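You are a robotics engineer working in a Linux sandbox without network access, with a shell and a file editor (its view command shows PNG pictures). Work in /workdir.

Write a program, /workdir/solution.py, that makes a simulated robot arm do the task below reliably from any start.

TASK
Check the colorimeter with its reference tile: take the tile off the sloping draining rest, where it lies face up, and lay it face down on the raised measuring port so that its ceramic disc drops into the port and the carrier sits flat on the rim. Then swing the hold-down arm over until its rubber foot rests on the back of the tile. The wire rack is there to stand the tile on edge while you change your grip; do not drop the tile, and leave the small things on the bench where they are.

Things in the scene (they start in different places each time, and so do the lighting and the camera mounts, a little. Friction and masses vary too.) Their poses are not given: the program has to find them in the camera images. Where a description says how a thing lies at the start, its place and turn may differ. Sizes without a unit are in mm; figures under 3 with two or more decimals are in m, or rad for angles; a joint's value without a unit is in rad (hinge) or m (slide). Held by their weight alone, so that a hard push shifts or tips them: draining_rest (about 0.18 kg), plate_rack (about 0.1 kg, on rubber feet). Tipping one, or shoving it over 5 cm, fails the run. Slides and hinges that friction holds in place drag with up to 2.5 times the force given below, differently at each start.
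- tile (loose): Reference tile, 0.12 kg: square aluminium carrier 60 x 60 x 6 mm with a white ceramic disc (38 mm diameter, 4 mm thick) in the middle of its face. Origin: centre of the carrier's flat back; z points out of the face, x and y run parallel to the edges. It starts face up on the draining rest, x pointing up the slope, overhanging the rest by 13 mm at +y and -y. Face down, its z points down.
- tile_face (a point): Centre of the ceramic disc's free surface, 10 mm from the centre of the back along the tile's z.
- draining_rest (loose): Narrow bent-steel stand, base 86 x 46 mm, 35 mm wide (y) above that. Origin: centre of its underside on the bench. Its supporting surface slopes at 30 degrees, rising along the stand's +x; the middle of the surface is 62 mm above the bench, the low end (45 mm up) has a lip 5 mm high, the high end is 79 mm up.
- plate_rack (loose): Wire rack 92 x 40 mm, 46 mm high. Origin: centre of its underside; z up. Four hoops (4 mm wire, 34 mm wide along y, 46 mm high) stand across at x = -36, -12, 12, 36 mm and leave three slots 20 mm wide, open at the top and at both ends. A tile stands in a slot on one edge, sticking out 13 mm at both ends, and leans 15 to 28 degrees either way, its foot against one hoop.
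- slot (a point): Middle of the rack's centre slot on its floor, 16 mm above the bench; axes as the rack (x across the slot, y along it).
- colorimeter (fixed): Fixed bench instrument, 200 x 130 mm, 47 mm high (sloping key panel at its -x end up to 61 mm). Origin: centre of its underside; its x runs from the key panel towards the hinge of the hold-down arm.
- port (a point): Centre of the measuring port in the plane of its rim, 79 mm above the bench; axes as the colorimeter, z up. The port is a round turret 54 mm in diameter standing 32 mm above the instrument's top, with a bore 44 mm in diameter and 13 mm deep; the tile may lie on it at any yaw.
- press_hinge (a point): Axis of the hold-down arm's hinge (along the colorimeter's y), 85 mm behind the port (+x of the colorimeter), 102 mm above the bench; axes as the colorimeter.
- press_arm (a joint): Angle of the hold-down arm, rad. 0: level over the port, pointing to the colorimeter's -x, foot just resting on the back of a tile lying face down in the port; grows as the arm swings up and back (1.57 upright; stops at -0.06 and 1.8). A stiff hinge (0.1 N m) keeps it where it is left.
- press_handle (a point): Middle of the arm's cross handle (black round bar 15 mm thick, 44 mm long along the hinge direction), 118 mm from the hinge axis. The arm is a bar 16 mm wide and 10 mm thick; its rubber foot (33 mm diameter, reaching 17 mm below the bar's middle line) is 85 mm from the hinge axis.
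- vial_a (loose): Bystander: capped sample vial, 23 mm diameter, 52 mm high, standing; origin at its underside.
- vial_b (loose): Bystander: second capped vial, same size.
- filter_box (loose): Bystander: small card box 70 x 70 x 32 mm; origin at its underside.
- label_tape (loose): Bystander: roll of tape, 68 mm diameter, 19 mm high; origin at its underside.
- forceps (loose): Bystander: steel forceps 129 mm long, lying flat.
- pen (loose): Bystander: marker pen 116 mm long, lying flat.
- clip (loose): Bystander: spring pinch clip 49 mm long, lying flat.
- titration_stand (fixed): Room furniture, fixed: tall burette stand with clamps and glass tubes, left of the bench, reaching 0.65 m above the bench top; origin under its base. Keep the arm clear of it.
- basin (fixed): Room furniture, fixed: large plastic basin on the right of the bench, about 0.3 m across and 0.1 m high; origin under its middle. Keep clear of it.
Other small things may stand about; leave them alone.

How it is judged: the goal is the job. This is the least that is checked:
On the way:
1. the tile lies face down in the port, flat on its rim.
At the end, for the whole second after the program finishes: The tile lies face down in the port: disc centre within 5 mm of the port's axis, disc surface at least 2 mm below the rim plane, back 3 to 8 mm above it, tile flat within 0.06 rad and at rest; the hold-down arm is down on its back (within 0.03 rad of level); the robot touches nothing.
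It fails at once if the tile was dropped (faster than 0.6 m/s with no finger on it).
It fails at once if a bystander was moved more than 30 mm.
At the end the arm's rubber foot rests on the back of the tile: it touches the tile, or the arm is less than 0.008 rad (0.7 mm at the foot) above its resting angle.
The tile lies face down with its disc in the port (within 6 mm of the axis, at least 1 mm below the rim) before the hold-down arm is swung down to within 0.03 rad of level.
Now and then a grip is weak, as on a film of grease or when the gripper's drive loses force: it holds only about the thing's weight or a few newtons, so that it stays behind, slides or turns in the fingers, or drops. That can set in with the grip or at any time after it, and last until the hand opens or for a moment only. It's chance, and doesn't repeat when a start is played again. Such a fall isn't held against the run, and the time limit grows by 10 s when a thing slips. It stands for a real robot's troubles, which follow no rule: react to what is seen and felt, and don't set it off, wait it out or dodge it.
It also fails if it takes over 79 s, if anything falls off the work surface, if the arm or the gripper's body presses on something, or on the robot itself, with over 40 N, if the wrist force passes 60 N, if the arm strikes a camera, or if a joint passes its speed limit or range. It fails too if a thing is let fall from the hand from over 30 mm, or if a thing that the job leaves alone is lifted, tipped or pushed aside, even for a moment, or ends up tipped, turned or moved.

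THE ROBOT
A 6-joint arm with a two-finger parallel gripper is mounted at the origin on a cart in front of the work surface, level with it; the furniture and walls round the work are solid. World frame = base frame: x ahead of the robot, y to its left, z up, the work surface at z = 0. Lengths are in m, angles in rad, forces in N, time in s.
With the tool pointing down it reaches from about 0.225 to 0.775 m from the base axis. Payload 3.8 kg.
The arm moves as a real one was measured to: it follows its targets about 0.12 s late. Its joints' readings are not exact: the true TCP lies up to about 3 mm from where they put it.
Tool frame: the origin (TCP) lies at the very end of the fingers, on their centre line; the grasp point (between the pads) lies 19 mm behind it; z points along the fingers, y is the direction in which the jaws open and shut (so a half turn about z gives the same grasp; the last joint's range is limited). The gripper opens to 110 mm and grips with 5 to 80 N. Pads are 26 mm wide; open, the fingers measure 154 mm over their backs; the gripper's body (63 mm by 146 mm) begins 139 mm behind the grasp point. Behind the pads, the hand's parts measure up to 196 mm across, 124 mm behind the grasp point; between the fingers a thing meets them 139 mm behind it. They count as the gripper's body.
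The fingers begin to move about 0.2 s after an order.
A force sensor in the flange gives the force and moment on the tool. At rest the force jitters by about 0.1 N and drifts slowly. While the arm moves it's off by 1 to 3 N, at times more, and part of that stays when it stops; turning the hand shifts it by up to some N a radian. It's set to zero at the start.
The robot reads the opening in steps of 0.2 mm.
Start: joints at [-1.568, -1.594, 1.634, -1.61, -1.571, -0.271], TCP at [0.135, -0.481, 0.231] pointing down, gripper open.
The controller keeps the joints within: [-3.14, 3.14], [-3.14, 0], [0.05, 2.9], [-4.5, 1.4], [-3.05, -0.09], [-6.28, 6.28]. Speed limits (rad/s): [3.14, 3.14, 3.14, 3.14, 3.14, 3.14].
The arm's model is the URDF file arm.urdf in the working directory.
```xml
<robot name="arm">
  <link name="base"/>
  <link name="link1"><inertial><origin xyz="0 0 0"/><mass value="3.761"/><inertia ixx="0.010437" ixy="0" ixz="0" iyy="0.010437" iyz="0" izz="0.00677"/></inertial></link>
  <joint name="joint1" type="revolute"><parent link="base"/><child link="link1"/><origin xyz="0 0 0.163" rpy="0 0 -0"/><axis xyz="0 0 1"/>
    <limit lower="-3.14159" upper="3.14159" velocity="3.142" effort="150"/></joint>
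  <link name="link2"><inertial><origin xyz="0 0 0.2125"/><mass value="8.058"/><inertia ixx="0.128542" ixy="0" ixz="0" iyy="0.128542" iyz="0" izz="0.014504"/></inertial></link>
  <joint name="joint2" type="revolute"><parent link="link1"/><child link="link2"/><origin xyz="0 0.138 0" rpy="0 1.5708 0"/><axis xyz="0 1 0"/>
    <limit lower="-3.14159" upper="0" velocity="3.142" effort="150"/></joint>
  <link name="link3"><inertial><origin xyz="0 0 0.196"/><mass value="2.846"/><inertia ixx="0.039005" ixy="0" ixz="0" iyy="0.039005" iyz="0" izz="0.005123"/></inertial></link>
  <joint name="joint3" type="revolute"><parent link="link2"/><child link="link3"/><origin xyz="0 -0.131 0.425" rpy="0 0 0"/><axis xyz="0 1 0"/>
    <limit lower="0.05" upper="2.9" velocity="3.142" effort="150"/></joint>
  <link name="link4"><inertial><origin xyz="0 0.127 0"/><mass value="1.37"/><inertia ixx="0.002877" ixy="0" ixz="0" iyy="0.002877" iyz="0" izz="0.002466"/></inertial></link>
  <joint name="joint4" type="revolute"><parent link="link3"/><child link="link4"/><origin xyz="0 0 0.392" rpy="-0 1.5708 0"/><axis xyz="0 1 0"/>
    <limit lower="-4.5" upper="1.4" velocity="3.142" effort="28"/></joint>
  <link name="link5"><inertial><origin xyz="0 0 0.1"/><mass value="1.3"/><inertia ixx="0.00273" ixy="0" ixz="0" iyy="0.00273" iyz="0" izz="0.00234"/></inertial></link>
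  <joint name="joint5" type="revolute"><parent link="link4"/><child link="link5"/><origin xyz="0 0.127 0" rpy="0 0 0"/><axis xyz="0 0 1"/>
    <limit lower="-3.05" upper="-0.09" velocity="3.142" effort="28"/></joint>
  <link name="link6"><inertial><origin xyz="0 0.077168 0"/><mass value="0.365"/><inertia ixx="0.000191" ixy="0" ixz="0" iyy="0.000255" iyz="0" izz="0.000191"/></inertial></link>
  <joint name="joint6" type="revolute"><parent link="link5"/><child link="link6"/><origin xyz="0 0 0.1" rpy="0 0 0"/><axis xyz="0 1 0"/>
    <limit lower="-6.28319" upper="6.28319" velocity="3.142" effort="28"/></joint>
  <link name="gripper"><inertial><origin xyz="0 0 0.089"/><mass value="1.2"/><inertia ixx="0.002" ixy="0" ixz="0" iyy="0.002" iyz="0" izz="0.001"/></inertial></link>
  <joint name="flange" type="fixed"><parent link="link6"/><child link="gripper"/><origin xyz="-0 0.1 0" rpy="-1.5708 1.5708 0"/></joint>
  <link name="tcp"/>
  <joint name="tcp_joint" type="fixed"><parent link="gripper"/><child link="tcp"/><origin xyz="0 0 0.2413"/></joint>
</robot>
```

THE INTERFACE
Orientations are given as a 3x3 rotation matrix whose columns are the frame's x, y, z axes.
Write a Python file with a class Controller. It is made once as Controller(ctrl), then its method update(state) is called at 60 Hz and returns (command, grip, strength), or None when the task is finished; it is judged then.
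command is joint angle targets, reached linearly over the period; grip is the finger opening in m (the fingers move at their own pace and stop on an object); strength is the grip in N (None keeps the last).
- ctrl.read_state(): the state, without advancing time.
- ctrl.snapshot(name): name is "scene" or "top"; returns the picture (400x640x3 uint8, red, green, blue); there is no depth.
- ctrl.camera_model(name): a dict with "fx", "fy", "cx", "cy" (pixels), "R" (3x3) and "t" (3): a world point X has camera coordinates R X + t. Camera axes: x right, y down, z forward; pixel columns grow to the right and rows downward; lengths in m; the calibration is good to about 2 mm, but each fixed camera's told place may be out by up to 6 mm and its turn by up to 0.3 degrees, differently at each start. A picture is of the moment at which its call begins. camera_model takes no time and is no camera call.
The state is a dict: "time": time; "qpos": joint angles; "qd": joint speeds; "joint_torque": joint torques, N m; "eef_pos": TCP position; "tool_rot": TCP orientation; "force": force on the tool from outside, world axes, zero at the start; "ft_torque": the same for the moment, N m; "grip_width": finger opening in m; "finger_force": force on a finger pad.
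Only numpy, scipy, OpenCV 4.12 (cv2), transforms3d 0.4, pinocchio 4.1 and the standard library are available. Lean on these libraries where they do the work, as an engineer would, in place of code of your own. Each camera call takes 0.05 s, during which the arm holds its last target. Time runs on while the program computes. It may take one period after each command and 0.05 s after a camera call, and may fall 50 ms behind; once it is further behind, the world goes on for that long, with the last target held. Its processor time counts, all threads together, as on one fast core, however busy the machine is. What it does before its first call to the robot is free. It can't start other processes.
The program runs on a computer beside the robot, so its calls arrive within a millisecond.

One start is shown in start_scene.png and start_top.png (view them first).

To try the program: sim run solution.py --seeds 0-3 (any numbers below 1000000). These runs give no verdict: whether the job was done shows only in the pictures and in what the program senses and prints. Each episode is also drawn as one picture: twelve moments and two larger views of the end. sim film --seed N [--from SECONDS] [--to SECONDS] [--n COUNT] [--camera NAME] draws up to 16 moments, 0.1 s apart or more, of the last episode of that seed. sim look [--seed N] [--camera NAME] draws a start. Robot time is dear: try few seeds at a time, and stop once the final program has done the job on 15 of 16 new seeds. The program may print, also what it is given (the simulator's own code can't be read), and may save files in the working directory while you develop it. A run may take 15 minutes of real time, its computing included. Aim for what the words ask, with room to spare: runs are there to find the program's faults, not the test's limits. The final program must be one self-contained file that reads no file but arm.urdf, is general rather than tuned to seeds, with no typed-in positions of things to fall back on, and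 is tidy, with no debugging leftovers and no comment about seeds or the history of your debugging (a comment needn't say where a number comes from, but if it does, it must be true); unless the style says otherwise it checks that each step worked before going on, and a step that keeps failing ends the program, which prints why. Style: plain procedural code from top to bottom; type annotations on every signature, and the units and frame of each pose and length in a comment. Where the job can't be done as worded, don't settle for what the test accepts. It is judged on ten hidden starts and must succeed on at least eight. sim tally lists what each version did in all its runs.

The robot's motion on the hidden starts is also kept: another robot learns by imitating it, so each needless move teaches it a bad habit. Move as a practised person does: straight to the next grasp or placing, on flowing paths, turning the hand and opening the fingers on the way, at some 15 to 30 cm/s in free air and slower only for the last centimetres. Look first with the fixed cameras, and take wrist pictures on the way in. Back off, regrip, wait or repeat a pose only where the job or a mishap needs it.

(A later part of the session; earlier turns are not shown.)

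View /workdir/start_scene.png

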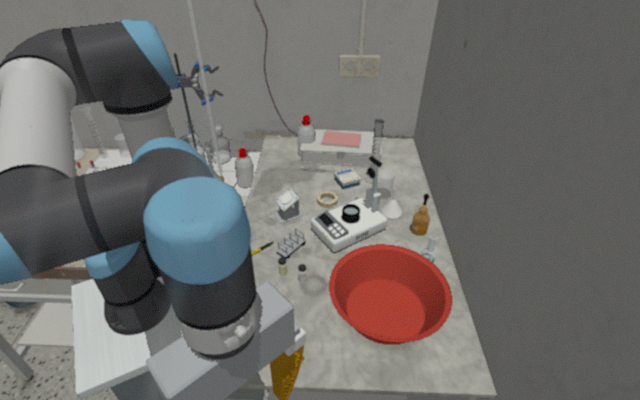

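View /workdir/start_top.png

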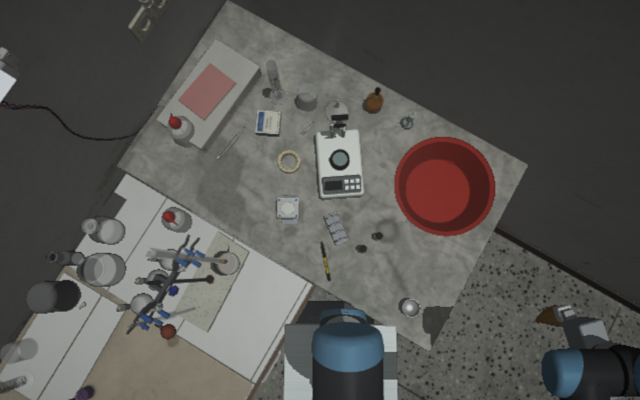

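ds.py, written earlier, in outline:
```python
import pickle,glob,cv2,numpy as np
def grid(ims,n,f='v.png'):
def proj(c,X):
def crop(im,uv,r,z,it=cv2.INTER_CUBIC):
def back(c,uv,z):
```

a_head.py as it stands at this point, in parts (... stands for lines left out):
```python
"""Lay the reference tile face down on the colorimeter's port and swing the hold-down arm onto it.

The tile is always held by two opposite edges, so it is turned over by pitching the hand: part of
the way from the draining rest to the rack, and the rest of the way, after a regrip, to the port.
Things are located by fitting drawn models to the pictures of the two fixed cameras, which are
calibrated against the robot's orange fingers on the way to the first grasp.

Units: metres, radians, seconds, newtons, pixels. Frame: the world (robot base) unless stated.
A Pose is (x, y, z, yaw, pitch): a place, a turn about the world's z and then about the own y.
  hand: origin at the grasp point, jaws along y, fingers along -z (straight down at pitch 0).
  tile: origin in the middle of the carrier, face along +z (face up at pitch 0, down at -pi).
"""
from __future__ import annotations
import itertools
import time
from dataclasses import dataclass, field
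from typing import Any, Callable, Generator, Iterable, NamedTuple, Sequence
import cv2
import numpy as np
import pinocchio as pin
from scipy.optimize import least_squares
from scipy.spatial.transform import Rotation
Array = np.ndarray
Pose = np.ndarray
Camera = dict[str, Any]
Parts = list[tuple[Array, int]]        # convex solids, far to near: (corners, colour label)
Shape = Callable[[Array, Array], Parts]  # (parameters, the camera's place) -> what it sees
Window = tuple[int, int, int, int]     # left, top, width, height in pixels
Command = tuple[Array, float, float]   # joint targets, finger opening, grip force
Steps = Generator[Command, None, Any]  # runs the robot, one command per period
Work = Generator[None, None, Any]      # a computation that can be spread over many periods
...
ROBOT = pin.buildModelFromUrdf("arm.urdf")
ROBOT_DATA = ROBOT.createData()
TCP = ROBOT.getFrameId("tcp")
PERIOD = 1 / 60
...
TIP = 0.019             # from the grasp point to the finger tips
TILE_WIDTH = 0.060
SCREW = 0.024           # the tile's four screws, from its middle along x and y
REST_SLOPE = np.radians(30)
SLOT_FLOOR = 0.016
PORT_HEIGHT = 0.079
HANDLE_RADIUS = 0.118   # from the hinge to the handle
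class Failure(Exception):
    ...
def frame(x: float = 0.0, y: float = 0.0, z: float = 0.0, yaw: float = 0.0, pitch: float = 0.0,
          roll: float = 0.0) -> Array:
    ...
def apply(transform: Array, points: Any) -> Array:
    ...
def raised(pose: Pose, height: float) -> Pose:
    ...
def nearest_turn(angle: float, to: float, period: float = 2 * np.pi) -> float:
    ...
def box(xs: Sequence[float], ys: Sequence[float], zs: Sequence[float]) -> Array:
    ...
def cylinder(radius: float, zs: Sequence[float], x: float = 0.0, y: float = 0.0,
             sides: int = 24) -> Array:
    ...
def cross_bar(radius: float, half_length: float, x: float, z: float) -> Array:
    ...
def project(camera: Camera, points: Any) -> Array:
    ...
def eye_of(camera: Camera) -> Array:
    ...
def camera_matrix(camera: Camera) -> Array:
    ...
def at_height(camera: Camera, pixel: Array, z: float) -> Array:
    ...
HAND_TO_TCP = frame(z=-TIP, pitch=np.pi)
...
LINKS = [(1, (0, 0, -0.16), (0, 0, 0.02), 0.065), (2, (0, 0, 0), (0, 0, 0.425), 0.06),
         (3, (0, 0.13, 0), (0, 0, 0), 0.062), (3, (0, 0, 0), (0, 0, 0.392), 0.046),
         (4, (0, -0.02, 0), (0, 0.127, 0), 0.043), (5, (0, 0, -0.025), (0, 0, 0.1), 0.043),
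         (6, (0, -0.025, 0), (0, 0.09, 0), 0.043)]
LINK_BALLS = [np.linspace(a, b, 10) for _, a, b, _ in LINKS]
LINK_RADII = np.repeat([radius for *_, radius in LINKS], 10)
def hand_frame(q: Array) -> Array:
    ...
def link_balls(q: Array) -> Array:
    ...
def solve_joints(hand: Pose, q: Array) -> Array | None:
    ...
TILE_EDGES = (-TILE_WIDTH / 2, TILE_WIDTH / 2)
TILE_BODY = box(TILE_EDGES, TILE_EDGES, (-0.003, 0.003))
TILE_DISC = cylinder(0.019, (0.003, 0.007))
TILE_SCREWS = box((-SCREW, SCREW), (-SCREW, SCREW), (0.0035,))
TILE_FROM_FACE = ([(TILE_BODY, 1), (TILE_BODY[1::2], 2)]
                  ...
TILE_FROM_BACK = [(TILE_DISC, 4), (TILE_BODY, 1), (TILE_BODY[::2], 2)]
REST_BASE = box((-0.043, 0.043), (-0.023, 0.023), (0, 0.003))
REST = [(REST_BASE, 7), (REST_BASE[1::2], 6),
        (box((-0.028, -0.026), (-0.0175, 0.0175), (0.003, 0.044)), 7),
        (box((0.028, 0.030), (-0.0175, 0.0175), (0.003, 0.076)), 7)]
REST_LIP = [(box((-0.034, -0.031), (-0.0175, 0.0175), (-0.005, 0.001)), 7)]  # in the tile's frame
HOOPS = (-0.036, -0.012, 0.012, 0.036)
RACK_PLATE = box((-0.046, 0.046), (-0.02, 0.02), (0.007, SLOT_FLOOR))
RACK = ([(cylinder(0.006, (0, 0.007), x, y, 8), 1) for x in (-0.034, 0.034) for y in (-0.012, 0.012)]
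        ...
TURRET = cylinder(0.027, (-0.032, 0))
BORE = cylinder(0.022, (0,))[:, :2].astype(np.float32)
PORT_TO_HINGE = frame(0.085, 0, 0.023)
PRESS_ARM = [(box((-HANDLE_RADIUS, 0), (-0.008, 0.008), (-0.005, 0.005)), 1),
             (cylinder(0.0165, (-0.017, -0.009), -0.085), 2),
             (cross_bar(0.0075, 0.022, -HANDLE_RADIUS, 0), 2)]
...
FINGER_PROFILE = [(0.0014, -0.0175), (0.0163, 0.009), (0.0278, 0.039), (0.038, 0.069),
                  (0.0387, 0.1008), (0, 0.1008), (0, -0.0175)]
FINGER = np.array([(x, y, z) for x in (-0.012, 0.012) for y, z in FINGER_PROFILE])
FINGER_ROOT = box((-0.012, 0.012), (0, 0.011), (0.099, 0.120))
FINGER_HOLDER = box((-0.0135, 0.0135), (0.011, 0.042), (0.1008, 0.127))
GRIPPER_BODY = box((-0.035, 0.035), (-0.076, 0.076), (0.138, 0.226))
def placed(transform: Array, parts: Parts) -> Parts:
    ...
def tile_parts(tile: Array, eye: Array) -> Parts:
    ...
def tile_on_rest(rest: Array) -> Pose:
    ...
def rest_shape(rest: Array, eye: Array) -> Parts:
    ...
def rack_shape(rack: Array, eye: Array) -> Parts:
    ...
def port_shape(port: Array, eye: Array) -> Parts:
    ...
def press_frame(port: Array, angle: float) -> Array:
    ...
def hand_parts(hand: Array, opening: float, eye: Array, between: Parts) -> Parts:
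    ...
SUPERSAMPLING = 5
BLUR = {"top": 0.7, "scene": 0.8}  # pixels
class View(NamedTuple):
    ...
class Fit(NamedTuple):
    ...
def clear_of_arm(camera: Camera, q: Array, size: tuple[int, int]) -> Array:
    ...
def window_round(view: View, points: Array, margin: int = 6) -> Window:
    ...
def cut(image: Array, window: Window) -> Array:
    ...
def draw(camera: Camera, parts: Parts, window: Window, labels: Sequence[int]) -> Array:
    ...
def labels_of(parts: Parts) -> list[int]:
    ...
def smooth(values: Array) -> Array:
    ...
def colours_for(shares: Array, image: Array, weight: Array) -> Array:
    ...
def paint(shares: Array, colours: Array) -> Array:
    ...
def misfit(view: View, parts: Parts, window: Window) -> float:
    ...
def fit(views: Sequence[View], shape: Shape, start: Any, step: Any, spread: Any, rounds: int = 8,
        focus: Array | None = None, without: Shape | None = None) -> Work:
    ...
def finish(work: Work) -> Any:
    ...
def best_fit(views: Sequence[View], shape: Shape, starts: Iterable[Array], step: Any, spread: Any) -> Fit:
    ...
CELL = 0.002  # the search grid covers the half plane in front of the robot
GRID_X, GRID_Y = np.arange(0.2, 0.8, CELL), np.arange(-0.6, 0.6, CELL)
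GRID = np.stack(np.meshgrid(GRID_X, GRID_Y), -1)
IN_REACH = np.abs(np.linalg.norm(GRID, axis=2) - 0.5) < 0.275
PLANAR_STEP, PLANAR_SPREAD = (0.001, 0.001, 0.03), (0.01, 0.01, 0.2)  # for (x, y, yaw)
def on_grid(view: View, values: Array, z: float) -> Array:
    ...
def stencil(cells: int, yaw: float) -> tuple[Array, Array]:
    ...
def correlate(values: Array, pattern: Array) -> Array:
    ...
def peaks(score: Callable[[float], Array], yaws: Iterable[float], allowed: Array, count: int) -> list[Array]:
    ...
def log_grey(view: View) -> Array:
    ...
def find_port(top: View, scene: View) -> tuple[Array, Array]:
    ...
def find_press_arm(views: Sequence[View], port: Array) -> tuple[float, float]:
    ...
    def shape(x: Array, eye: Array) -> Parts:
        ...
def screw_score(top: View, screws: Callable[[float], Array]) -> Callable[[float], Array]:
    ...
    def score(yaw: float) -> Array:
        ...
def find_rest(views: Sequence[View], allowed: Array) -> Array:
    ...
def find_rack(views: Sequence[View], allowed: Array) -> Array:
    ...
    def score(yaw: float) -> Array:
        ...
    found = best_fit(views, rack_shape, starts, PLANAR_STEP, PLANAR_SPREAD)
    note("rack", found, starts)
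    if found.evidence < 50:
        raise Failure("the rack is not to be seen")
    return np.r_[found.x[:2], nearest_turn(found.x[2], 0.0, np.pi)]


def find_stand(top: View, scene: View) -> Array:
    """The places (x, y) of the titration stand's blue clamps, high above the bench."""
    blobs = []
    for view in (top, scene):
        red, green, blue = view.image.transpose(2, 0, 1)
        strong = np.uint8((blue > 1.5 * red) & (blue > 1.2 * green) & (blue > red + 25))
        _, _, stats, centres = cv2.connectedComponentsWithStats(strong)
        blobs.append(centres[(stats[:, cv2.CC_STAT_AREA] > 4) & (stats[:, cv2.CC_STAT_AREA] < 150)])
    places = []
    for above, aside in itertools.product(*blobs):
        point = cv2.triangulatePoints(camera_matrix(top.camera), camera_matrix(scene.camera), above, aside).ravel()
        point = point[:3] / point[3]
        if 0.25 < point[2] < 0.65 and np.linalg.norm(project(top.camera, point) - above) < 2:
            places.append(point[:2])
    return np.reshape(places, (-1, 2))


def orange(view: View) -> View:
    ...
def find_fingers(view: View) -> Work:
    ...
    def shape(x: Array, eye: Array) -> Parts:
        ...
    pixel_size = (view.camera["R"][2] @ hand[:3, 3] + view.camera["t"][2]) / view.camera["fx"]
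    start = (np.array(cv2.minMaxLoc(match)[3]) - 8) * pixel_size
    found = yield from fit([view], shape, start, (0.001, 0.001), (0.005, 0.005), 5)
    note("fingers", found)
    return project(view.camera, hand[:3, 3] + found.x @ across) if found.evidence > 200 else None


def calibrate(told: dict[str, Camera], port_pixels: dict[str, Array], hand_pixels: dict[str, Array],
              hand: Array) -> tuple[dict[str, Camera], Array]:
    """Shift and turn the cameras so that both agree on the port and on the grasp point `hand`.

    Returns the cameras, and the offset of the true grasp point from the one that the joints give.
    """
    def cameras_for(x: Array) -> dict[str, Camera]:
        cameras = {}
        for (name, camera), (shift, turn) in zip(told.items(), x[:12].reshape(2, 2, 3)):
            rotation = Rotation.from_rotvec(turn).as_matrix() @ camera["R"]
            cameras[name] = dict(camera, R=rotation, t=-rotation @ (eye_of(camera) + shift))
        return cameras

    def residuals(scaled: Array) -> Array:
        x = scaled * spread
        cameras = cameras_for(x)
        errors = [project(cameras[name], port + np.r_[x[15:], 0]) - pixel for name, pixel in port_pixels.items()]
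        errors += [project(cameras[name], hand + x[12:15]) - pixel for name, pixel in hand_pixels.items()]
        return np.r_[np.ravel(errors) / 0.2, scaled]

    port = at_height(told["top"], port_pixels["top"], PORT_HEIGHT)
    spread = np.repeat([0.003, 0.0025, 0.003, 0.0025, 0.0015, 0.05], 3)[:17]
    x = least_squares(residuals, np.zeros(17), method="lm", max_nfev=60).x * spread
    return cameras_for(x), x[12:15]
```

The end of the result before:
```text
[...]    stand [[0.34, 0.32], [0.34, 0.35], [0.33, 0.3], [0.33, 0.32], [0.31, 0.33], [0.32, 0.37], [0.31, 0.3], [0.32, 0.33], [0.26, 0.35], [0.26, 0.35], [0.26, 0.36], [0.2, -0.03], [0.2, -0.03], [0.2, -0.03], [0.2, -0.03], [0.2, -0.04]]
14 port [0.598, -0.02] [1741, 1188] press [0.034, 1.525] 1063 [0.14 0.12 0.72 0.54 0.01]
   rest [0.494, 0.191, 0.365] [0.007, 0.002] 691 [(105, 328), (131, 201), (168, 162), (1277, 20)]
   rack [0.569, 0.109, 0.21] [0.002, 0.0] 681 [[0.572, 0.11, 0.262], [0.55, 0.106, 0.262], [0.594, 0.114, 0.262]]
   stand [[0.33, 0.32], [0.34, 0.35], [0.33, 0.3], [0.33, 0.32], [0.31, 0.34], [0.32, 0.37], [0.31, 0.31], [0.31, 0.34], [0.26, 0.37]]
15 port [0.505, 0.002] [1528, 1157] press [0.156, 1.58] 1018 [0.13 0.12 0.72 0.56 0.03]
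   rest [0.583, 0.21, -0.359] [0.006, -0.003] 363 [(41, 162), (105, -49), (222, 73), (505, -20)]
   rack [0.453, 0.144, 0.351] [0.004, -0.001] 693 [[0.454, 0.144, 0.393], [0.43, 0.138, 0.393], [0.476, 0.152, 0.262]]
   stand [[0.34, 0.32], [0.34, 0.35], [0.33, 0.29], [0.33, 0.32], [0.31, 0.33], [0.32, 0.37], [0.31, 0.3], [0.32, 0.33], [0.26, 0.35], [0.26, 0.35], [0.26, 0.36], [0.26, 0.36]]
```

```bash
cd /workdir; python - <<'E'
s=open('a_head.py').read()
s=s.replace('''The places (x, y) of the titration stand's blue clamps, high above the bench."""''','''The place (x, y) of the titration stand's nearest tube, from its blue clamps high above the bench."""''')
s=s.replace("(blue > red + 25))","(blue > red + 25) & (view.clear > 0))").replace("def find_stand(top: View, scene: View) -> Array:","def find_stand(top: View, scene: View) -> Array | None:").replace("return np.reshape(places, (-1, 2))","return np.median(places, axis=0) if places else None")
s=s.replace('''def calibrate(''','''def seen_from_hand(view: View) -> View:
    """The same picture, with its camera given in the frame of the hand."""
    hand, camera = hand_frame(view.q), view.camera
    return view._replace(camera=dict(camera, R=camera["R"] @ hand[:3, :3], t=camera["R"] @ hand[:3, 3] + camera["t"]))


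def find_held_tile(views: Sequence[View], held: Pose, offset: Array) -> Work:
    """Refine the tile's pose in the hand's frame and the true hand's offset (world) from the joints' one.

    Returns both, and the evidence for the tile.
    """
    turn, opening = hand_frame(views[0].q)[:3, :3], views[0].opening
    views = [seen_from_hand(view) for view in views]

    def fingers(x: Array, eye: Array) -> Parts:
        return hand_parts(frame(*x), opening, eye, [(apply(frame(*x) @ frame(*held), TILE_BODY), 0)])

    shift = (yield from fit([orange(view) for view in views], fingers, offset @ turn, [0.001] * 3, [0.001] * 3, 3)).x
    hand = frame(*shift)

    def both(x: Array, eye: Array) -> Parts:
        return hand_parts(hand, opening, eye, tile_parts(hand @ frame(x[0], 0, x[1], 0, x[2]), eye))

    found = yield from fit(views, both, held[[0, 2, 4]], (0.001, 0.001, 0.04), (0.002, 0.002, 0.05), 5,
                           focus=apply(hand @ frame(*held), TILE_BODY),
                           without=lambda _, eye: hand_parts(hand, opening, eye, []))
    return np.array([found.x[0], 0, found.x[1], 0, found.x[2]]), turn @ shift, found.evidence


def find_tile_on_port(views: Sequence[View], port: Array, tile: Pose, offset: Array) -> Work:
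    """Fit (x, y, z, yaw) of the tile that was laid on the port; the fingers may still be in view."""
    clear_views = [without_fingers(view, offset) for view in views]

    def shape(x: Array, eye: Array) -> Parts:
        return [(corners, label + 5) for corners, label in port_shape(port, eye)] + tile_parts(frame(*x, np.pi), eye)

    return (yield from fit(clear_views, shape, tile[:4], (0.001, 0.001, 0.001, 0.03), (0.004, 0.004, 0.003, 0.1), 5,
                           without=lambda _, eye: port_shape(port, eye)))


def without_fingers(view: View, offset: Array) -> View:
    """The view with the fingers, too, marked as hiding it."""
    clear = view.clear.copy()
    for corners, _ in hand_parts(frame(*offset) @ hand_frame(view.q), view.opening, eye_of(view.camera), []):
        outline = cv2.convexHull(np.round(project(view.camera, corners)).astype(np.int32))
        cv2.polylines(cv2.fillConvexPoly(clear, outline, 0), [outline], True, 0, 2)
    return view._replace(clear=clear)


def calibrate(''')
open('a_head.py','w').write(s)
E
cat > b_tail.py <<'E'

# ---------------------------------------------------------------------- what the program knows

@dataclass
class Run:
    """The robot's command state and the things as last located."""
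    ctrl: Any
    state: dict[str, Any]
    q: Array                     # last joint targets
    aims: Array                  # the latest hand poses aimed at; the command is their weighted mean
    opening: float = 0.11        # ordered finger opening
    strength: float = 25.0       # ordered grip force
    work: Work | None = None     # the computation going on between commands
    result: Any = None           # what the last such computation gave
    cameras: dict[str, Camera] = field(default_factory=dict)
    offset: Array = field(default_factory=lambda: np.zeros(3))  # true hand minus the joints' one
    calibrated: bool = False
    first_views: list[View] = field(default_factory=list)       # top and scene, before any move
    port_pixels: dict[str, Array] = field(default_factory=dict)
    port: Array | None = None    # x, y, yaw of the colorimeter
    rest: Array | None = None    # x, y, yaw
    rack: Array | None = None    # x, y, yaw
    stand: Array | None = None   # x, y
    press_angle: float = 0.0
    tile: Pose | None = None     # where the tile lies while it is not held
    held: Pose | None = None     # the tile's pose in the hand's frame while it is held


def tile_in_hand(hand: Pose, tile: Pose) -> Pose:
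    """The tile's pose in the hand's frame once the jaws have centred and squared it."""
    x, _, z = apply(np.linalg.inv(frame(*hand)), tile[:3])
    return np.array([x, 0, z, 0, tile[4] - hand[4]])


def hand_for(tile: Pose, held: Pose) -> Pose:
    """The hand's pose that brings the held tile to this pose."""
    turn = tile[3], tile[4] - held[4]
    return np.r_[tile[:3] - apply(frame(0, 0, 0, *turn), held[:3]), turn]


def tile_for(hand: Pose, held: Pose) -> Pose:
    return np.r_[apply(frame(*hand), held[:3]), hand[3], hand[4] + held[4]]


# ----------------------------------------------------------------------------------- planning

SET_LEAN = np.radians(11)   # the tile is let go in the slot leaning this far towards its face
REST_LEAN = np.radians(17)  # and then tips about this far, against the hoop
WIDE, NARROW = 0.090, 0.074  # finger openings for a first approach and next to a well-known tile
TILTS = np.radians(np.arange(-60, 61, 4))


def tile_in_slot(rack: Array, yaw: float, lean: float, heel: float) -> Pose:
    """The tile standing in the middle slot with its face towards -x of the given yaw.

    heel is how far the foot of its back is from the slot's middle; lean is towards the face.
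    """
    turn = frame(0, 0, 0, yaw, -np.pi / 2 - lean)
    foot = apply(frame(rack[0], rack[1], SLOT_FLOOR + 0.006 * np.sin(lean), yaw), (heel, 0, 0))
    return np.r_[foot + apply(turn, (TILE_WIDTH / 2, 0, 0.003)), yaw, -np.pi / 2 - lean]


def tile_on_port(port: Array, yaw: float) -> Pose:
    return np.array([port[0], port[1], PORT_HEIGHT + 0.003, yaw, -np.pi])


def obstacles(run: Run) -> list[tuple[Array, Array]]:
    """Boxes round the known things: the transform into each box's frame, and its half sizes."""
    def block(base: Array, xs: tuple[float, float], half_width: float, zs: tuple[float, float]) -> tuple[Array, Array]:
        middle = base @ frame(np.mean(xs), 0, np.mean(zs))
        return np.linalg.inv(middle), np.array([np.ptp(xs) / 2, half_width, np.ptp(zs) / 2])

    port, rest, rack = (frame(x, y, 0, yaw) for x, y, yaw in (run.port, run.rest, run.rack))
    boxes = [block(port, (-0.115, 0.1), 0.065, (0, 0.047)), block(port, (-0.115, -0.05), 0.065, (0, 0.061)),
             block(port, (-0.022, 0.022), 0.022, (0, PORT_HEIGHT)), block(port, (0.07, 0.1), 0.025, (0, 0.115)),
             block(press_frame(run.port, run.press_angle), (-0.135, 0), 0.03, (-0.025, 0.015)),
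             block(rest, (-0.034, 0), 0.018, (0, 0.062)), block(rest, (0, 0.032), 0.018, (0, 0.08)),
             block(rack, (-0.046, 0.046), 0.02, (0, 0.046))]
    if run.stand is not None:
        boxes.append(block(frame(*run.stand), (-0.05, 0.05), 0.04, (0, 0.65)))
    return boxes


FINGER_POINTS = np.array([(x, y, z) for x in (-0.013, 0.013) for y, z in
                          [(0.001, -0.019), (0.009, -0.005), *FINGER_PROFILE[1:5], (0.043, 0.125), (0, 0.02), (0, 0.06)]])
BODY_POINTS = box((-0.032, 0.032), np.linspace(-0.073, 0.073, 6), (0.139, 0.18, 0.222))
TILE_POINTS = box(np.linspace(*TILE_EDGES, 3), np.linspace(*TILE_EDGES, 3), (0.002,))


def crowding(boxes: list[tuple[Array, Array]], hand: Pose, opening: float, held: Pose | None = None) -> float:
    """How far (m) the robot would reach into the margins round things and itself; 1 if out of reach."""
    bearing = np.arctan2(hand[1], hand[0]) - 0.3
    q = solve_joints(hand, np.array([bearing, -1.5, 1.9, -1.97, -np.pi / 2, nearest_turn(bearing - hand[3], 0.0)]))
    if q is None:
        return 1.0
    at, arm = frame(*hand), link_balls(q)
    finger = FINGER_POINTS + (0, opening / 2, 0)
    near = [apply(at, finger), apply(at, finger * (1, -1, 1))]
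    if held is not None:
        near.append(apply(at @ frame(*held), TILE_POINTS))
    bulky = np.vstack([apply(at, BODY_POINTS), arm[30:]])
    bulky_margin = np.r_[np.zeros(len(BODY_POINTS)), LINK_RADII[30:]] + 0.012
    points = np.vstack([*near, bulky, arm[10:30]])
    margin = np.r_[np.full(sum(map(len, near)), 0.004), bulky_margin, LINK_RADII[10:30]]
    depth = 0.0
    for into_box, half in boxes:
        outside = np.abs(apply(into_box, points)) - half
        distance = np.linalg.norm(np.maximum(outside, 0), axis=1) + np.minimum(outside.max(1), 0)
        depth += max(0.0, (margin - distance).max())
    # Room is left for things that are not looked for: low ones within the arm's reach, tall ones beyond.
    clutter = np.interp(np.hypot(bulky[:, 0], bulky[:, 1]) + 0.7 * bulky_margin,
                        (0.72, 0.77, 0.8, 0.83), (0.1, 0.16, 0.16, 0.23))
    depth += max(0.0, (clutter + 0.8 * bulky_margin - bulky[:, 2]).max())
    wrist = np.r_[:len(BODY_POINTS), len(bulky) - 25:len(bulky)]
    gaps = np.linalg.norm(bulky[wrist, None] - arm[:20], axis=2) - bulky_margin[wrist, None] - LINK_RADII[:20]
    return depth + max(0.0, -gaps.min())


def effort(boxes: list[tuple[Array, Array]], hand: Pose) -> float:
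    """The cost of working at a hand pose: crowding above all, then steep tilts."""
    return 500 * crowding(boxes, hand, NARROW) + (hand[4] / np.radians(50)) ** 4


def grasp_of(tile: Pose, tilt: float) -> Pose:
    """The hand on the tile's middle, or as low as its tips can go without touching the bench."""
    lowest = 0.002 + TIP * np.cos(tilt) + 0.013 * abs(np.sin(tilt))
    return np.r_[tile[:2], max(tile[2], lowest), tile[3], tilt]


def plan_to_port(run: Run, tile: Pose, tilts: Iterable[float]) -> tuple[float, Pose, Pose]:
    """Cost, grasp and final tile pose for taking the tile from this pose straight to the port."""
    boxes, plans = obstacles(run), [(np.inf, tile, tile)]
    for tilt in tilts:
        grasp = grasp_of(tile, tilt)
        held = tile_in_hand(grasp, tile)
        if abs(-np.pi - held[4]) > TILTS[-1]:
            continue
        cost = effort(boxes, grasp)
        for yaw in run.port[2] + np.radians([0, -20, 20, -40, 40, -65, 65, -90, 90]):
            goal = tile_on_port(run.port, nearest_turn(yaw, tile[3]))
            turning = 0.3 * (goal[3] - tile[3]) ** 2 + 0.6 * (yaw - run.port[2]) ** 2
            if cost + turning < min(plan[0] for plan in plans):
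                plans.append((cost + turning + effort(boxes, hand_for(goal, held)), grasp, goal))
    return min(plans, key=lambda plan: plan[0])


def plan_to_rack(run: Run, tile: Pose, tilts: Iterable[float]) -> tuple[float, Pose, Pose]:
    """Cost (with that of the way on to the port), grasp and tile pose in the rack's slot."""
    boxes, plans = obstacles(run), [(np.inf, tile, tile)]
    for yaw in (nearest_turn(run.rack[2] + turn, tile[3]) for turn in (0, np.pi)):
        goal = tile_in_slot(run.rack, yaw, SET_LEAN, 0.0078)
        onward = plan_to_port(run, tile_in_slot(run.rack, yaw, REST_LEAN, 0.009), TILTS)[0]
        for tilt in tilts:
            grasp = grasp_of(tile, tilt)
            release = hand_for(goal, tile_in_hand(grasp, tile))
            if abs(release[4]) <= TILTS[-1]:
                cost = effort(boxes, grasp) + effort(boxes, release) + 0.3 * (yaw - tile[3]) ** 2 + onward
                plans.append((cost, grasp, goal))
    return min(plans, key=lambda plan: plan[0])


def arc_height(run: Run, goal: Pose) -> float:
    """The lowest arc that takes the hand, and what it holds, clear of everything to the goal."""
    boxes, start = obstacles(run), run.aims[-1]
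    shares = np.linspace(0, 1, 4 + int(np.linalg.norm(goal[:3] - start[:3]) / 0.03))[1:-1]
    best = (np.inf, 0.0)
    for arc in (0.0, 0.025, 0.05, 0.09, 0.13, 0.18):
        depth = max(crowding(boxes, raised(start + s * (goal - start), arc * np.sin(np.pi * s)), run.opening, run.held)
                    for s in shares)
        best = min(best, (depth + 0.02 * arc, arc))
        if depth == 0:
            break
    note("arc", best)
    return best[1]


# ------------------------------------------------------------------------------------- moving

FREE_SPEED = 0.27   # m/s in free air
NEAR_SPEED = 0.10   # m/s round the tile
TOUCH_SPEED = 0.014  # m/s when feeling for a surface
TURN_SPEED = 1.0    # rad/s
SMOOTHING = np.sin(np.linspace(0, np.pi, 22)[1:-1])  # weights that round off the corners of a path
SMOOTHING /= SMOOTHING.sum()
WORK_SLICE = 0.009  # s of computing between two commands


def hand_now(run: Run) -> Pose:
    """The hand's pose as measured."""
    hand = hand_frame(np.asarray(run.state["qpos"]))
    yaw = nearest_turn(np.arctan2(-hand[0, 1], hand[1, 1]), run.aims[-1, 3])
    return np.r_[hand[:3, 3] + run.offset, yaw, np.arctan2(-hand[2, 0], hand[2, 2])]


def set_offset(run: Run, offset: Array) -> None:
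    """Take a new estimate of the hand's offset without moving the arm."""
    run.aims[:, :3] += offset - run.offset
    run.offset = offset


def tick(run: Run, aim: Pose) -> Steps:
    """One control period: go on with the computation in hand, then command the smoothed aim."""
    deadline = time.process_time() + WORK_SLICE
    while run.work is not None and time.process_time() < deadline:
        try:
            next(run.work)
        except StopIteration as done:
            run.work, run.result = None, done.value
    run.aims = np.vstack([run.aims[1:], aim])
    q = solve_joints(SMOOTHING @ run.aims - np.r_[run.offset, 0, 0], run.q)
    if q is None or np.abs(q - run.q).max() > 2.8 * PERIOD:
        raise Failure("the arm cannot follow the planned path")
    run.q = q
    yield q, run.opening, run.strength


def path_to(run: Run, goal: Pose, speed: float, arc: float = 0.0) -> list[Pose]:
    """One aim per period, evenly along the line (raised into an arc) to the goal."""
    start = run.aims[-1]
    length = np.hypot(np.linalg.norm(goal[:3] - start[:3]), 2.2 * arc)
    periods = 1 + int(max(length / speed, np.linalg.norm(goal[3:] - start[3:]) / TURN_SPEED) / PERIOD)
    return [raised(start + s * (goal - start), arc * np.sin(np.pi * s)) for s in np.linspace(0, 1, periods + 1)[1:]]


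def glide(run: Run, goal: Pose, speed: float, arc: float = 0.0) -> Steps:
    """Aim along to the goal. The arm trails behind, so that the next move flows out of this one."""
    for aim in path_to(run, goal, speed, arc):
        yield from tick(run, aim)


def travel(run: Run, goal: Pose) -> Steps:
    yield from glide(run, goal, FREE_SPEED, arc_height(run, goal))


def hold(run: Run, seconds: float, until: Callable[[], bool] = lambda: False) -> Steps:
    for _ in range(round(seconds / PERIOD)):
        if until():
            break
        yield from tick(run, run.aims[-1])


def outcome(run: Run) -> Steps:
    """The result of the computation in hand, waiting for it if need be."""
    yield from hold(run, 10.0, lambda: run.work is None)
    return run.result


def take_view(run: Run, name: str) -> View:
    state = run.ctrl.read_state()
    image, q = np.float32(run.ctrl.snapshot(name)), np.asarray(state["qpos"])
    return View(run.cameras[name], image, clear_of_arm(run.cameras[name], q, image.shape[:2]), q, state["grip_width"])


def glide_and_look(run: Run, goal: Pose, speed: float, study: Callable[[list[View]], Work], after: float) -> Steps:
    """Glide on, take both pictures `after` seconds into the move, and study them on the way."""
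    path, first = path_to(run, goal, speed), round(after / PERIOD)
    views = []
    for i in range(max(len(path), first + 5)):
        if i in (first, first + 4):
            views.append(take_view(run, "scene" if views else "top"))
        if i == first + 4:
            note("views", views)
            run.work = study(views)
        yield from tick(run, path[min(i, len(path) - 1)])


def lower_until_touch(run: Run, way: Sequence[tuple[Pose, float]], push: float) -> Steps:
    """Go through the (pose, speed) pairs, and stop where the upward force rises by `push`.

    Returns whether it did.
    """
    forces = [run.state["force"][2]]
    for goal, speed in [*way, (way[-1][0], None)]:
        for aim in path_to(run, goal, speed) if speed else [goal] * len(SMOOTHING):
            yield from tick(run, aim)
            forces.append(run.state["force"][2])
            if forces[-1] - np.median(forces[-45:]) > push:
                run.aims[:] = hand_now(run)
                run.q = np.asarray(run.state["qpos"])
                return True
    return False


# ------------------------------------------------------------------------------------ the job

def survey(run: Run) -> None:
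    """Find the colorimeter, the tile on its rest, the rack and the stand."""
    run.cameras = {name: dict(run.ctrl.camera_model(name), blur=blur) for name, blur in BLUR.items()}
    run.first_views = [take_view(run, name) for name in BLUR]
    note("views", run.first_views)
    run.port_pixels = {name: project(run.cameras[name], np.r_[place, PORT_HEIGHT])
                       for name, place in zip(BLUR, find_port(*run.first_views))}
    run.cameras, _ = calibrate(run.cameras, run.port_pixels, {}, np.zeros(3))
    views = [view._replace(camera=camera) for view, camera in zip(run.first_views, run.cameras.values())]
    port = at_height(run.cameras["top"], run.port_pixels["top"], PORT_HEIGHT)[:2]
    yaw, run.press_angle = find_press_arm(views, port)
    run.port = np.r_[port, yaw]
    from_port = np.abs((GRID - port) @ frame(yaw=yaw)[:2, :2])
    allowed = IN_REACH & (from_port > (0.135, 0.08)).any(2)
    run.rest = find_rest(views, allowed)
    run.rack = find_rack(views, allowed & (np.linalg.norm(GRID - run.rest[:2], axis=2) > 0.05))
    run.stand = find_stand(*views)
    run.tile = tile_on_rest(run.rest)
    note("survey", run.port, run.rest, run.rack, run.stand, run.press_angle)


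def calibrate_on_fingers(run: Run, views: list[View]) -> Work:
    """Correct the cameras by where they see the fingers, and with them the places of the things."""
    hand, pixels = hand_frame(views[0].q)[:3, 3], {}
    for name, view in zip(BLUR, views):
        pixel = yield from find_fingers(view)
        if pixel is not None:
            pixels[name] = pixel + project(view.camera, hand) - project(view.camera, hand_frame(view.q)[:3, 3])
    if "top" not in pixels:
        return None
    told = {name: view.camera for name, view in zip(BLUR, run.first_views)}
    cameras, offset = calibrate(told, run.port_pixels, pixels, hand)
    for place, z in ((run.port, PORT_HEIGHT), (run.rest, 0.068), (run.rack, 0.025)):
        place[:2] = at_height(cameras["top"], project(run.cameras["top"], np.r_[place[:2], z]), z)[:2]
    run.cameras, run.tile, run.calibrated = cameras, tile_on_rest(run.rest), True
    note("calibrated", offset, run.port, run.rest, run.rack)
    return offset, views[1]._replace(camera=cameras["scene"])


def refine_rack(run: Run, scene: View) -> Work:
    """Fit the rack again with the calibrated cameras and a scene picture that the arm leaves free."""
    views = [view._replace(camera=camera) for view, camera in zip(run.first_views, run.cameras.values())]
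    found = yield from fit([*views, without_fingers(scene, run.offset)], rack_shape, run.rack, PLANAR_STEP, PLANAR_SPREAD, 5)
    note("rack again", found.x - run.rack, found.evidence)
    run.rack = found.x


def close_on_tile(run: Run) -> Steps:
    """Shut the fingers as the hand arrives; returns whether they stopped at the tile's width."""
    yield from hold(run, 0.2)
    run.opening = TILE_WIDTH - 0.012
    yield from hold(run, 0.3)
    yield from hold(run, 1.5, lambda: run.state["finger_force"] > 0.6 * run.strength
                    or run.state["grip_width"] < TILE_WIDTH - 0.006)
    note("closed", run.state["grip_width"], run.state["finger_force"])
    if not tile_between_fingers(run):
        return False
    hand = hand_now(run)
    run.held = tile_in_hand(hand, run.tile)
    return True


def tile_between_fingers(run: Run) -> bool:
    return abs(run.state["grip_width"] - TILE_WIDTH) < 0.004


def let_go(run: Run) -> Steps:
    run.tile, run.held = tile_for(hand_now(run), run.held), None
    run.opening = NARROW
    yield from hold(run, 1.0, lambda: run.state["grip_width"] > TILE_WIDTH + 0.004)


def pick_up(run: Run, grasp: Pose) -> Steps:
    """Take the tile at this hand pose; returns whether it is held."""
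    if np.linalg.norm(run.aims[-1, :3] - grasp[:3]) < 0.015:  # the open fingers are still beside it
        yield from glide(run, grasp, NEAR_SPEED)
    else:
        run.opening = WIDE
        yield from travel(run, raised(grasp, 0.09))
        if not run.calibrated:
            yield from glide_and_look(run, raised(grasp, 0.035), 0.09, lambda views: calibrate_on_fingers(run, views), 0.3)
            found = yield from outcome(run)
            if found is None:
                raise Failure("the fingers are not to be seen, so the cameras cannot be calibrated")
            set_offset(run, found[0])
            run.work = refine_rack(run, found[1])
            grasp = grasp_of(run.tile, grasp[4])
            yield from glide(run, raised(grasp, 0.018), NEAR_SPEED)
        yield from glide(run, grasp, 0.07)
    return (yield from close_on_tile(run))


def carry_to(run: Run, above: Pose, drop: float) -> Steps:
    """Lift the tile, carry it to the pose `above`, and go down by `drop`, checking how it is held."""
    yield from glide(run, raised(run.aims[-1], max(0.04, 0.11 - run.aims[-1, 2])), 0.15)
    yield from travel(run, hand_for(above, run.held))
    yield from glide_and_look(run, raised(run.aims[-1], -drop), 0.05,
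                              lambda views: find_held_tile(views, run.held, run.offset), 0.25)
    held, offset, evidence = yield from outcome(run)
    note("held", held - run.held, offset, evidence)
    set_offset(run, offset)
    run.held = held
    return tile_between_fingers(run)


def stand_in_rack(run: Run, yaw: float) -> Steps:
    """Stand the held tile in the rack's middle slot; returns whether it went in."""
    yield from outcome(run)
    upright, leaning = tile_in_slot(run.rack, yaw, 0.04, 0.0055), tile_in_slot(run.rack, yaw, SET_LEAN, 0.0078)
    if not (yield from carry_to(run, raised(upright, 0.07), 0.03)):
        return False
    way = [(raised(upright, 0.032), 0.05), (raised(upright, 0.016), 0.05), (raised(leaning, 0.004), 0.035),
           (raised(leaning, -0.005), TOUCH_SPEED)]
    touched = yield from lower_until_touch(run, [(hand_for(tile, run.held), speed) for tile, speed in way], 4.0)
    short = tile_for(hand_now(run), run.held)[2] - leaning[2]
    note("rack touch", touched, short)
    yield from let_go(run)
    run.tile = tile_in_slot(run.rack, yaw, REST_LEAN, 0.009)
    return True


def lay_on_port(run: Run, yaw: float) -> Steps:
    """Lay the held tile on the port; returns whether it was let go there."""
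    seated = tile_on_port(run.port, yaw)
    if not (yield from carry_to(run, raised(seated, 0.055), 0.03)):
        return False
    way = [(raised(seated, 0.018), 0.05), (raised(seated, 0.006), 0.04), (raised(seated, -0.005), TOUCH_SPEED)]
    touched = yield from lower_until_touch(run, [(hand_for(tile, run.held), speed) for tile, speed in way], 4.0)
    short = tile_for(hand_now(run), run.held)[2] - seated[2]
    note("port touch", touched, short)
    yield from let_go(run)
    yield from glide_and_look(run, raised(run.aims[-1], 0.07), 0.14,
                              lambda views: find_tile_on_port(views, run.port, run.tile, run.offset), 0.42)
    return True


def pushing(port: Array, angle: float, yaw: float) -> Pose:
    """The shut hand with its tips behind the handle, or on top of it once the arm is down."""
    handle = apply(press_frame(port, angle), (-HANDLE_RADIUS, 0, 0))
    upright = np.sin(np.clip(angle, 0, np.pi / 2))
    tips = apply(frame(*handle, yaw), (0.0205 * upright, 0, 0.0075 - 0.0175 * upright ** 2))
    tilt = -0.1 * max(angle, 0.0)
    return np.r_[apply(frame(*tips, yaw, tilt), (0, 0, TIP)), yaw, tilt]


def swing_arm_down(run: Run) -> Steps:
    """Push the hold-down arm over by its handle until its foot is felt to rest on the tile."""
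    yaw = nearest_turn(run.port[2], run.aims[-1, 3])
    run.opening = 0.0
    behind = pushing(run.port, run.press_angle, yaw)
    behind[:2] += 0.012 * np.array([np.cos(yaw), np.sin(yaw)])
    handle = apply(press_frame(run.port, run.press_angle), (-HANDLE_RADIUS, 0, 0))
    over = np.r_[handle[:2] - 0.025 * np.array([np.cos(yaw), np.sin(yaw)]), behind[2] + 0.045, behind[3:]]
    yield from travel(run, over)
    found = yield from outcome(run)
    note("seated", found.x - tile_on_port(run.port, run.tile[3])[:4], found.evidence)
    yield from glide(run, raised(behind, 0.036), 0.2)
    yield from glide(run, behind, 0.12)
    for angle in np.linspace(run.press_angle, 0.25, 12):
        yield from glide(run, pushing(run.port, angle, yaw), 0.14)
    way = [(pushing(run.port, 0.05, yaw), 0.06), (raised(pushing(run.port, 0.0, yaw), -0.008), TOUCH_SPEED)]
    touched = yield from lower_until_touch(run, way, 6.0)
    short = hand_now(run)[2] - pushing(run.port, 0.0, yaw)[2]
    note("press touch", touched, short)
    yield from hold(run, 0.1)
    yield from glide(run, raised(run.aims[-1], 0.05), 0.15)
    yield from hold(run, 0.4)


def job(run: Run) -> Steps:
    survey(run)
    cost, grasp, goal = plan_to_rack(run, run.tile, TILTS)
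    note("plan", cost, grasp, goal)
    yield from pick_up(run, grasp)
    yield from stand_in_rack(run, goal[3])
    cost, grasp, goal = plan_to_port(run, run.tile, TILTS)
    note("plan", cost, grasp, goal)
    yield from pick_up(run, grasp)
    yield from lay_on_port(run, goal[3])
    yield from swing_arm_down(run)
    note("views", [take_view(run, name) for name in BLUR])


class Controller:
    def __init__(self, ctrl: Any) -> None:
        state = ctrl.read_state()
        self.run = Run(ctrl, state, np.asarray(state["qpos"]), np.zeros((len(SMOOTHING), 5)))
        self.run.aims[:] = hand_now(self.run)
        self.steps = job(self.run)

    def update(self, state: dict[str, Any]) -> Command | None:
        self.run.state = state
        try:
            return next(self.steps, None)
        except Failure as reason:
            print(f"Stopped: {reason}.")
            return None
E
cat > c_dev.py <<'E'

import pickle, os
LOG=[]; TR=[]; NOW=[0.]; CUR=[None]
def _f(a):
    if isinstance(a,Fit): return f"Fit({_f(a.x)},{a.evidence:.0f})"
    if isinstance(a,(list,tuple)): return '('+' '.join(map(_f,a))+')'
    if isinstance(a,(np.ndarray,float,np.floating)): return str(np.round(np.asarray(a,float),4).tolist())
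    return str(a)
def note(k,*a):
    r=CUR[0]
    if k=='views':
        LOG.append((NOW[0],k,dict(v=[(v.camera,np.uint8(v.image),v.q,v.opening) for v in a[0]],**{n:(None if getattr(r,n) is None else np.copy(getattr(r,n))) for n in('held','offset','tile','port','rack','rest')}))); return
    if k not in('port','rest','rack','press','fingers','arc') or VERBOSE: print(f"{NOW[0]:.2f}",k,*map(_f,a))
VERBOSE=False
_C=Controller
class Controller(_C):
    def update(self,state):
        NOW[0]=state['time']; CUR[0]=self.run; t=time.process_time()
        if 'sabotage' in globals(): sabotage(self.run,state)
        out=None
        try: out=super().update(state)
        finally:
            TR.append(np.r_[state['time'],state['eef_pos'],state['force'],state['grip_width'],state['finger_force'],self.run.opening,time.process_time()-t,state['qpos']])
            if out is None:
                name=f"runs/{int(time.time()*1000)%10**8}.pkl"; pickle.dump((LOG,np.array(TR)),open(name,'wb')); print('log',name)
        return out
E
mkdir -p runs; cat > build.sh <<'E'
cat a_head.py b_tail.py c_dev.py $1 > dev.py
cat a_head.py b_tail.py | grep -v '^ *note(' > solution.py
E
sh build.sh
cat > t4.py <<'E'
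from dev import *
import dev
from ds import TILE,RACK as RK,PORT
dev.note=lambda *a:None
TY=[27,12,21,22,-12,15,2,24,38,42,-7,-25,13,-17,21,-20]; RY=[47,12,-28,-9,-19,18,-12,26,-11,15,48,-7,-6,-19,12,20]; PY=[-.07,0,.07,.2,0,.14,.12,.04,0,.12,.17,.13,0,0,.03,.15]
for k in range(16):
    r=Run(None,{},np.zeros(6),np.zeros((20,5))); r.port=np.r_[PORT[k][:2],PY[k]]; r.rest=np.r_[TILE[k][:2],np.radians(TY[k])]; r.rack=np.r_[RK[k][:2],np.radians(RY[k])]; r.stand=np.array([.325,.33]); r.press_angle=1.6
    t=time.time(); c,g,goal=plan_to_rack(r,tile_on_rest(r.rest),TILTS); t1=time.time()
    c2,g2,go2=plan_to_port(r,tile_in_slot(r.rack,goal[3],REST_LEAN,.009),TILTS); t2=time.time()
    r.aims[:]=(.135,-.481,.25,-1.297,0); r.opening=.09; a=arc_height(r,raised(g,.09))
    print(k,round(c,1),round(c2,1),np.degrees([g[4],goal[3],g2[4],go2[3]]).round(),a,round(t1-t,3),round(t2-t1,3),round(time.time()-t2,3))
E
OMP_NUM_THREADS=1 python t4.py
```

```text
0 1.4 0.7 [28. 47. 36. 16.] 0.0 0.165 0.051 0.024
1 1.1 0.6 [36. 12. 36.  0.] 0.0 0.167 0.06 0.028
2 8.6 2.6 [ 44. 152.  20.  44.] 0.0 0.109 0.02 0.019
3 1.3 0.7 [36. -9. 32. 11.] 0.0 0.146 0.041 0.026
4 5.8 2.2 [ 24. 161.  32.  65.] 0.0 0.134 0.053 0.028
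5 1.1 0.6 [36. 18. 36.  8.] 0.0 0.193 0.06 0.031
6 6.7 3.7 [ 36. 168.  16.  72.] 0.0 0.16 0.023 0.03
7 4.5 4.0 [36. 26. 16.  2.] 0.0 0.127 0.018 0.018
8 1.6 0.6 [ 24. -11.  36.   0.] 0.0 0.152 0.037 0.021
9 1.2 0.6 [36. 15. 32.  7.] 0.0 0.147 0.043 0.017
10 1.6 0.7 [28. 48. 36. 30.] 0.0 0.134 0.047 0.023
11 1.5 1.0 [36. -7. 24.  7.] 0.0 0.132 0.026 0.016
12 1.2 0.6 [36. -6. 32.  0.] 0.0 0.156 0.033 0.023
13 12.1 0.6 [ 20. -19.  36.   0.] 0.0 0.108 0.046 0.019
14 1.1 0.6 [36. 12. 36.  2.] 0.0 0.141 0.046 0.017
15 1.2 0.6 [36. 20. 36.  9.] 0.0 0.141 0.036 0.032
```

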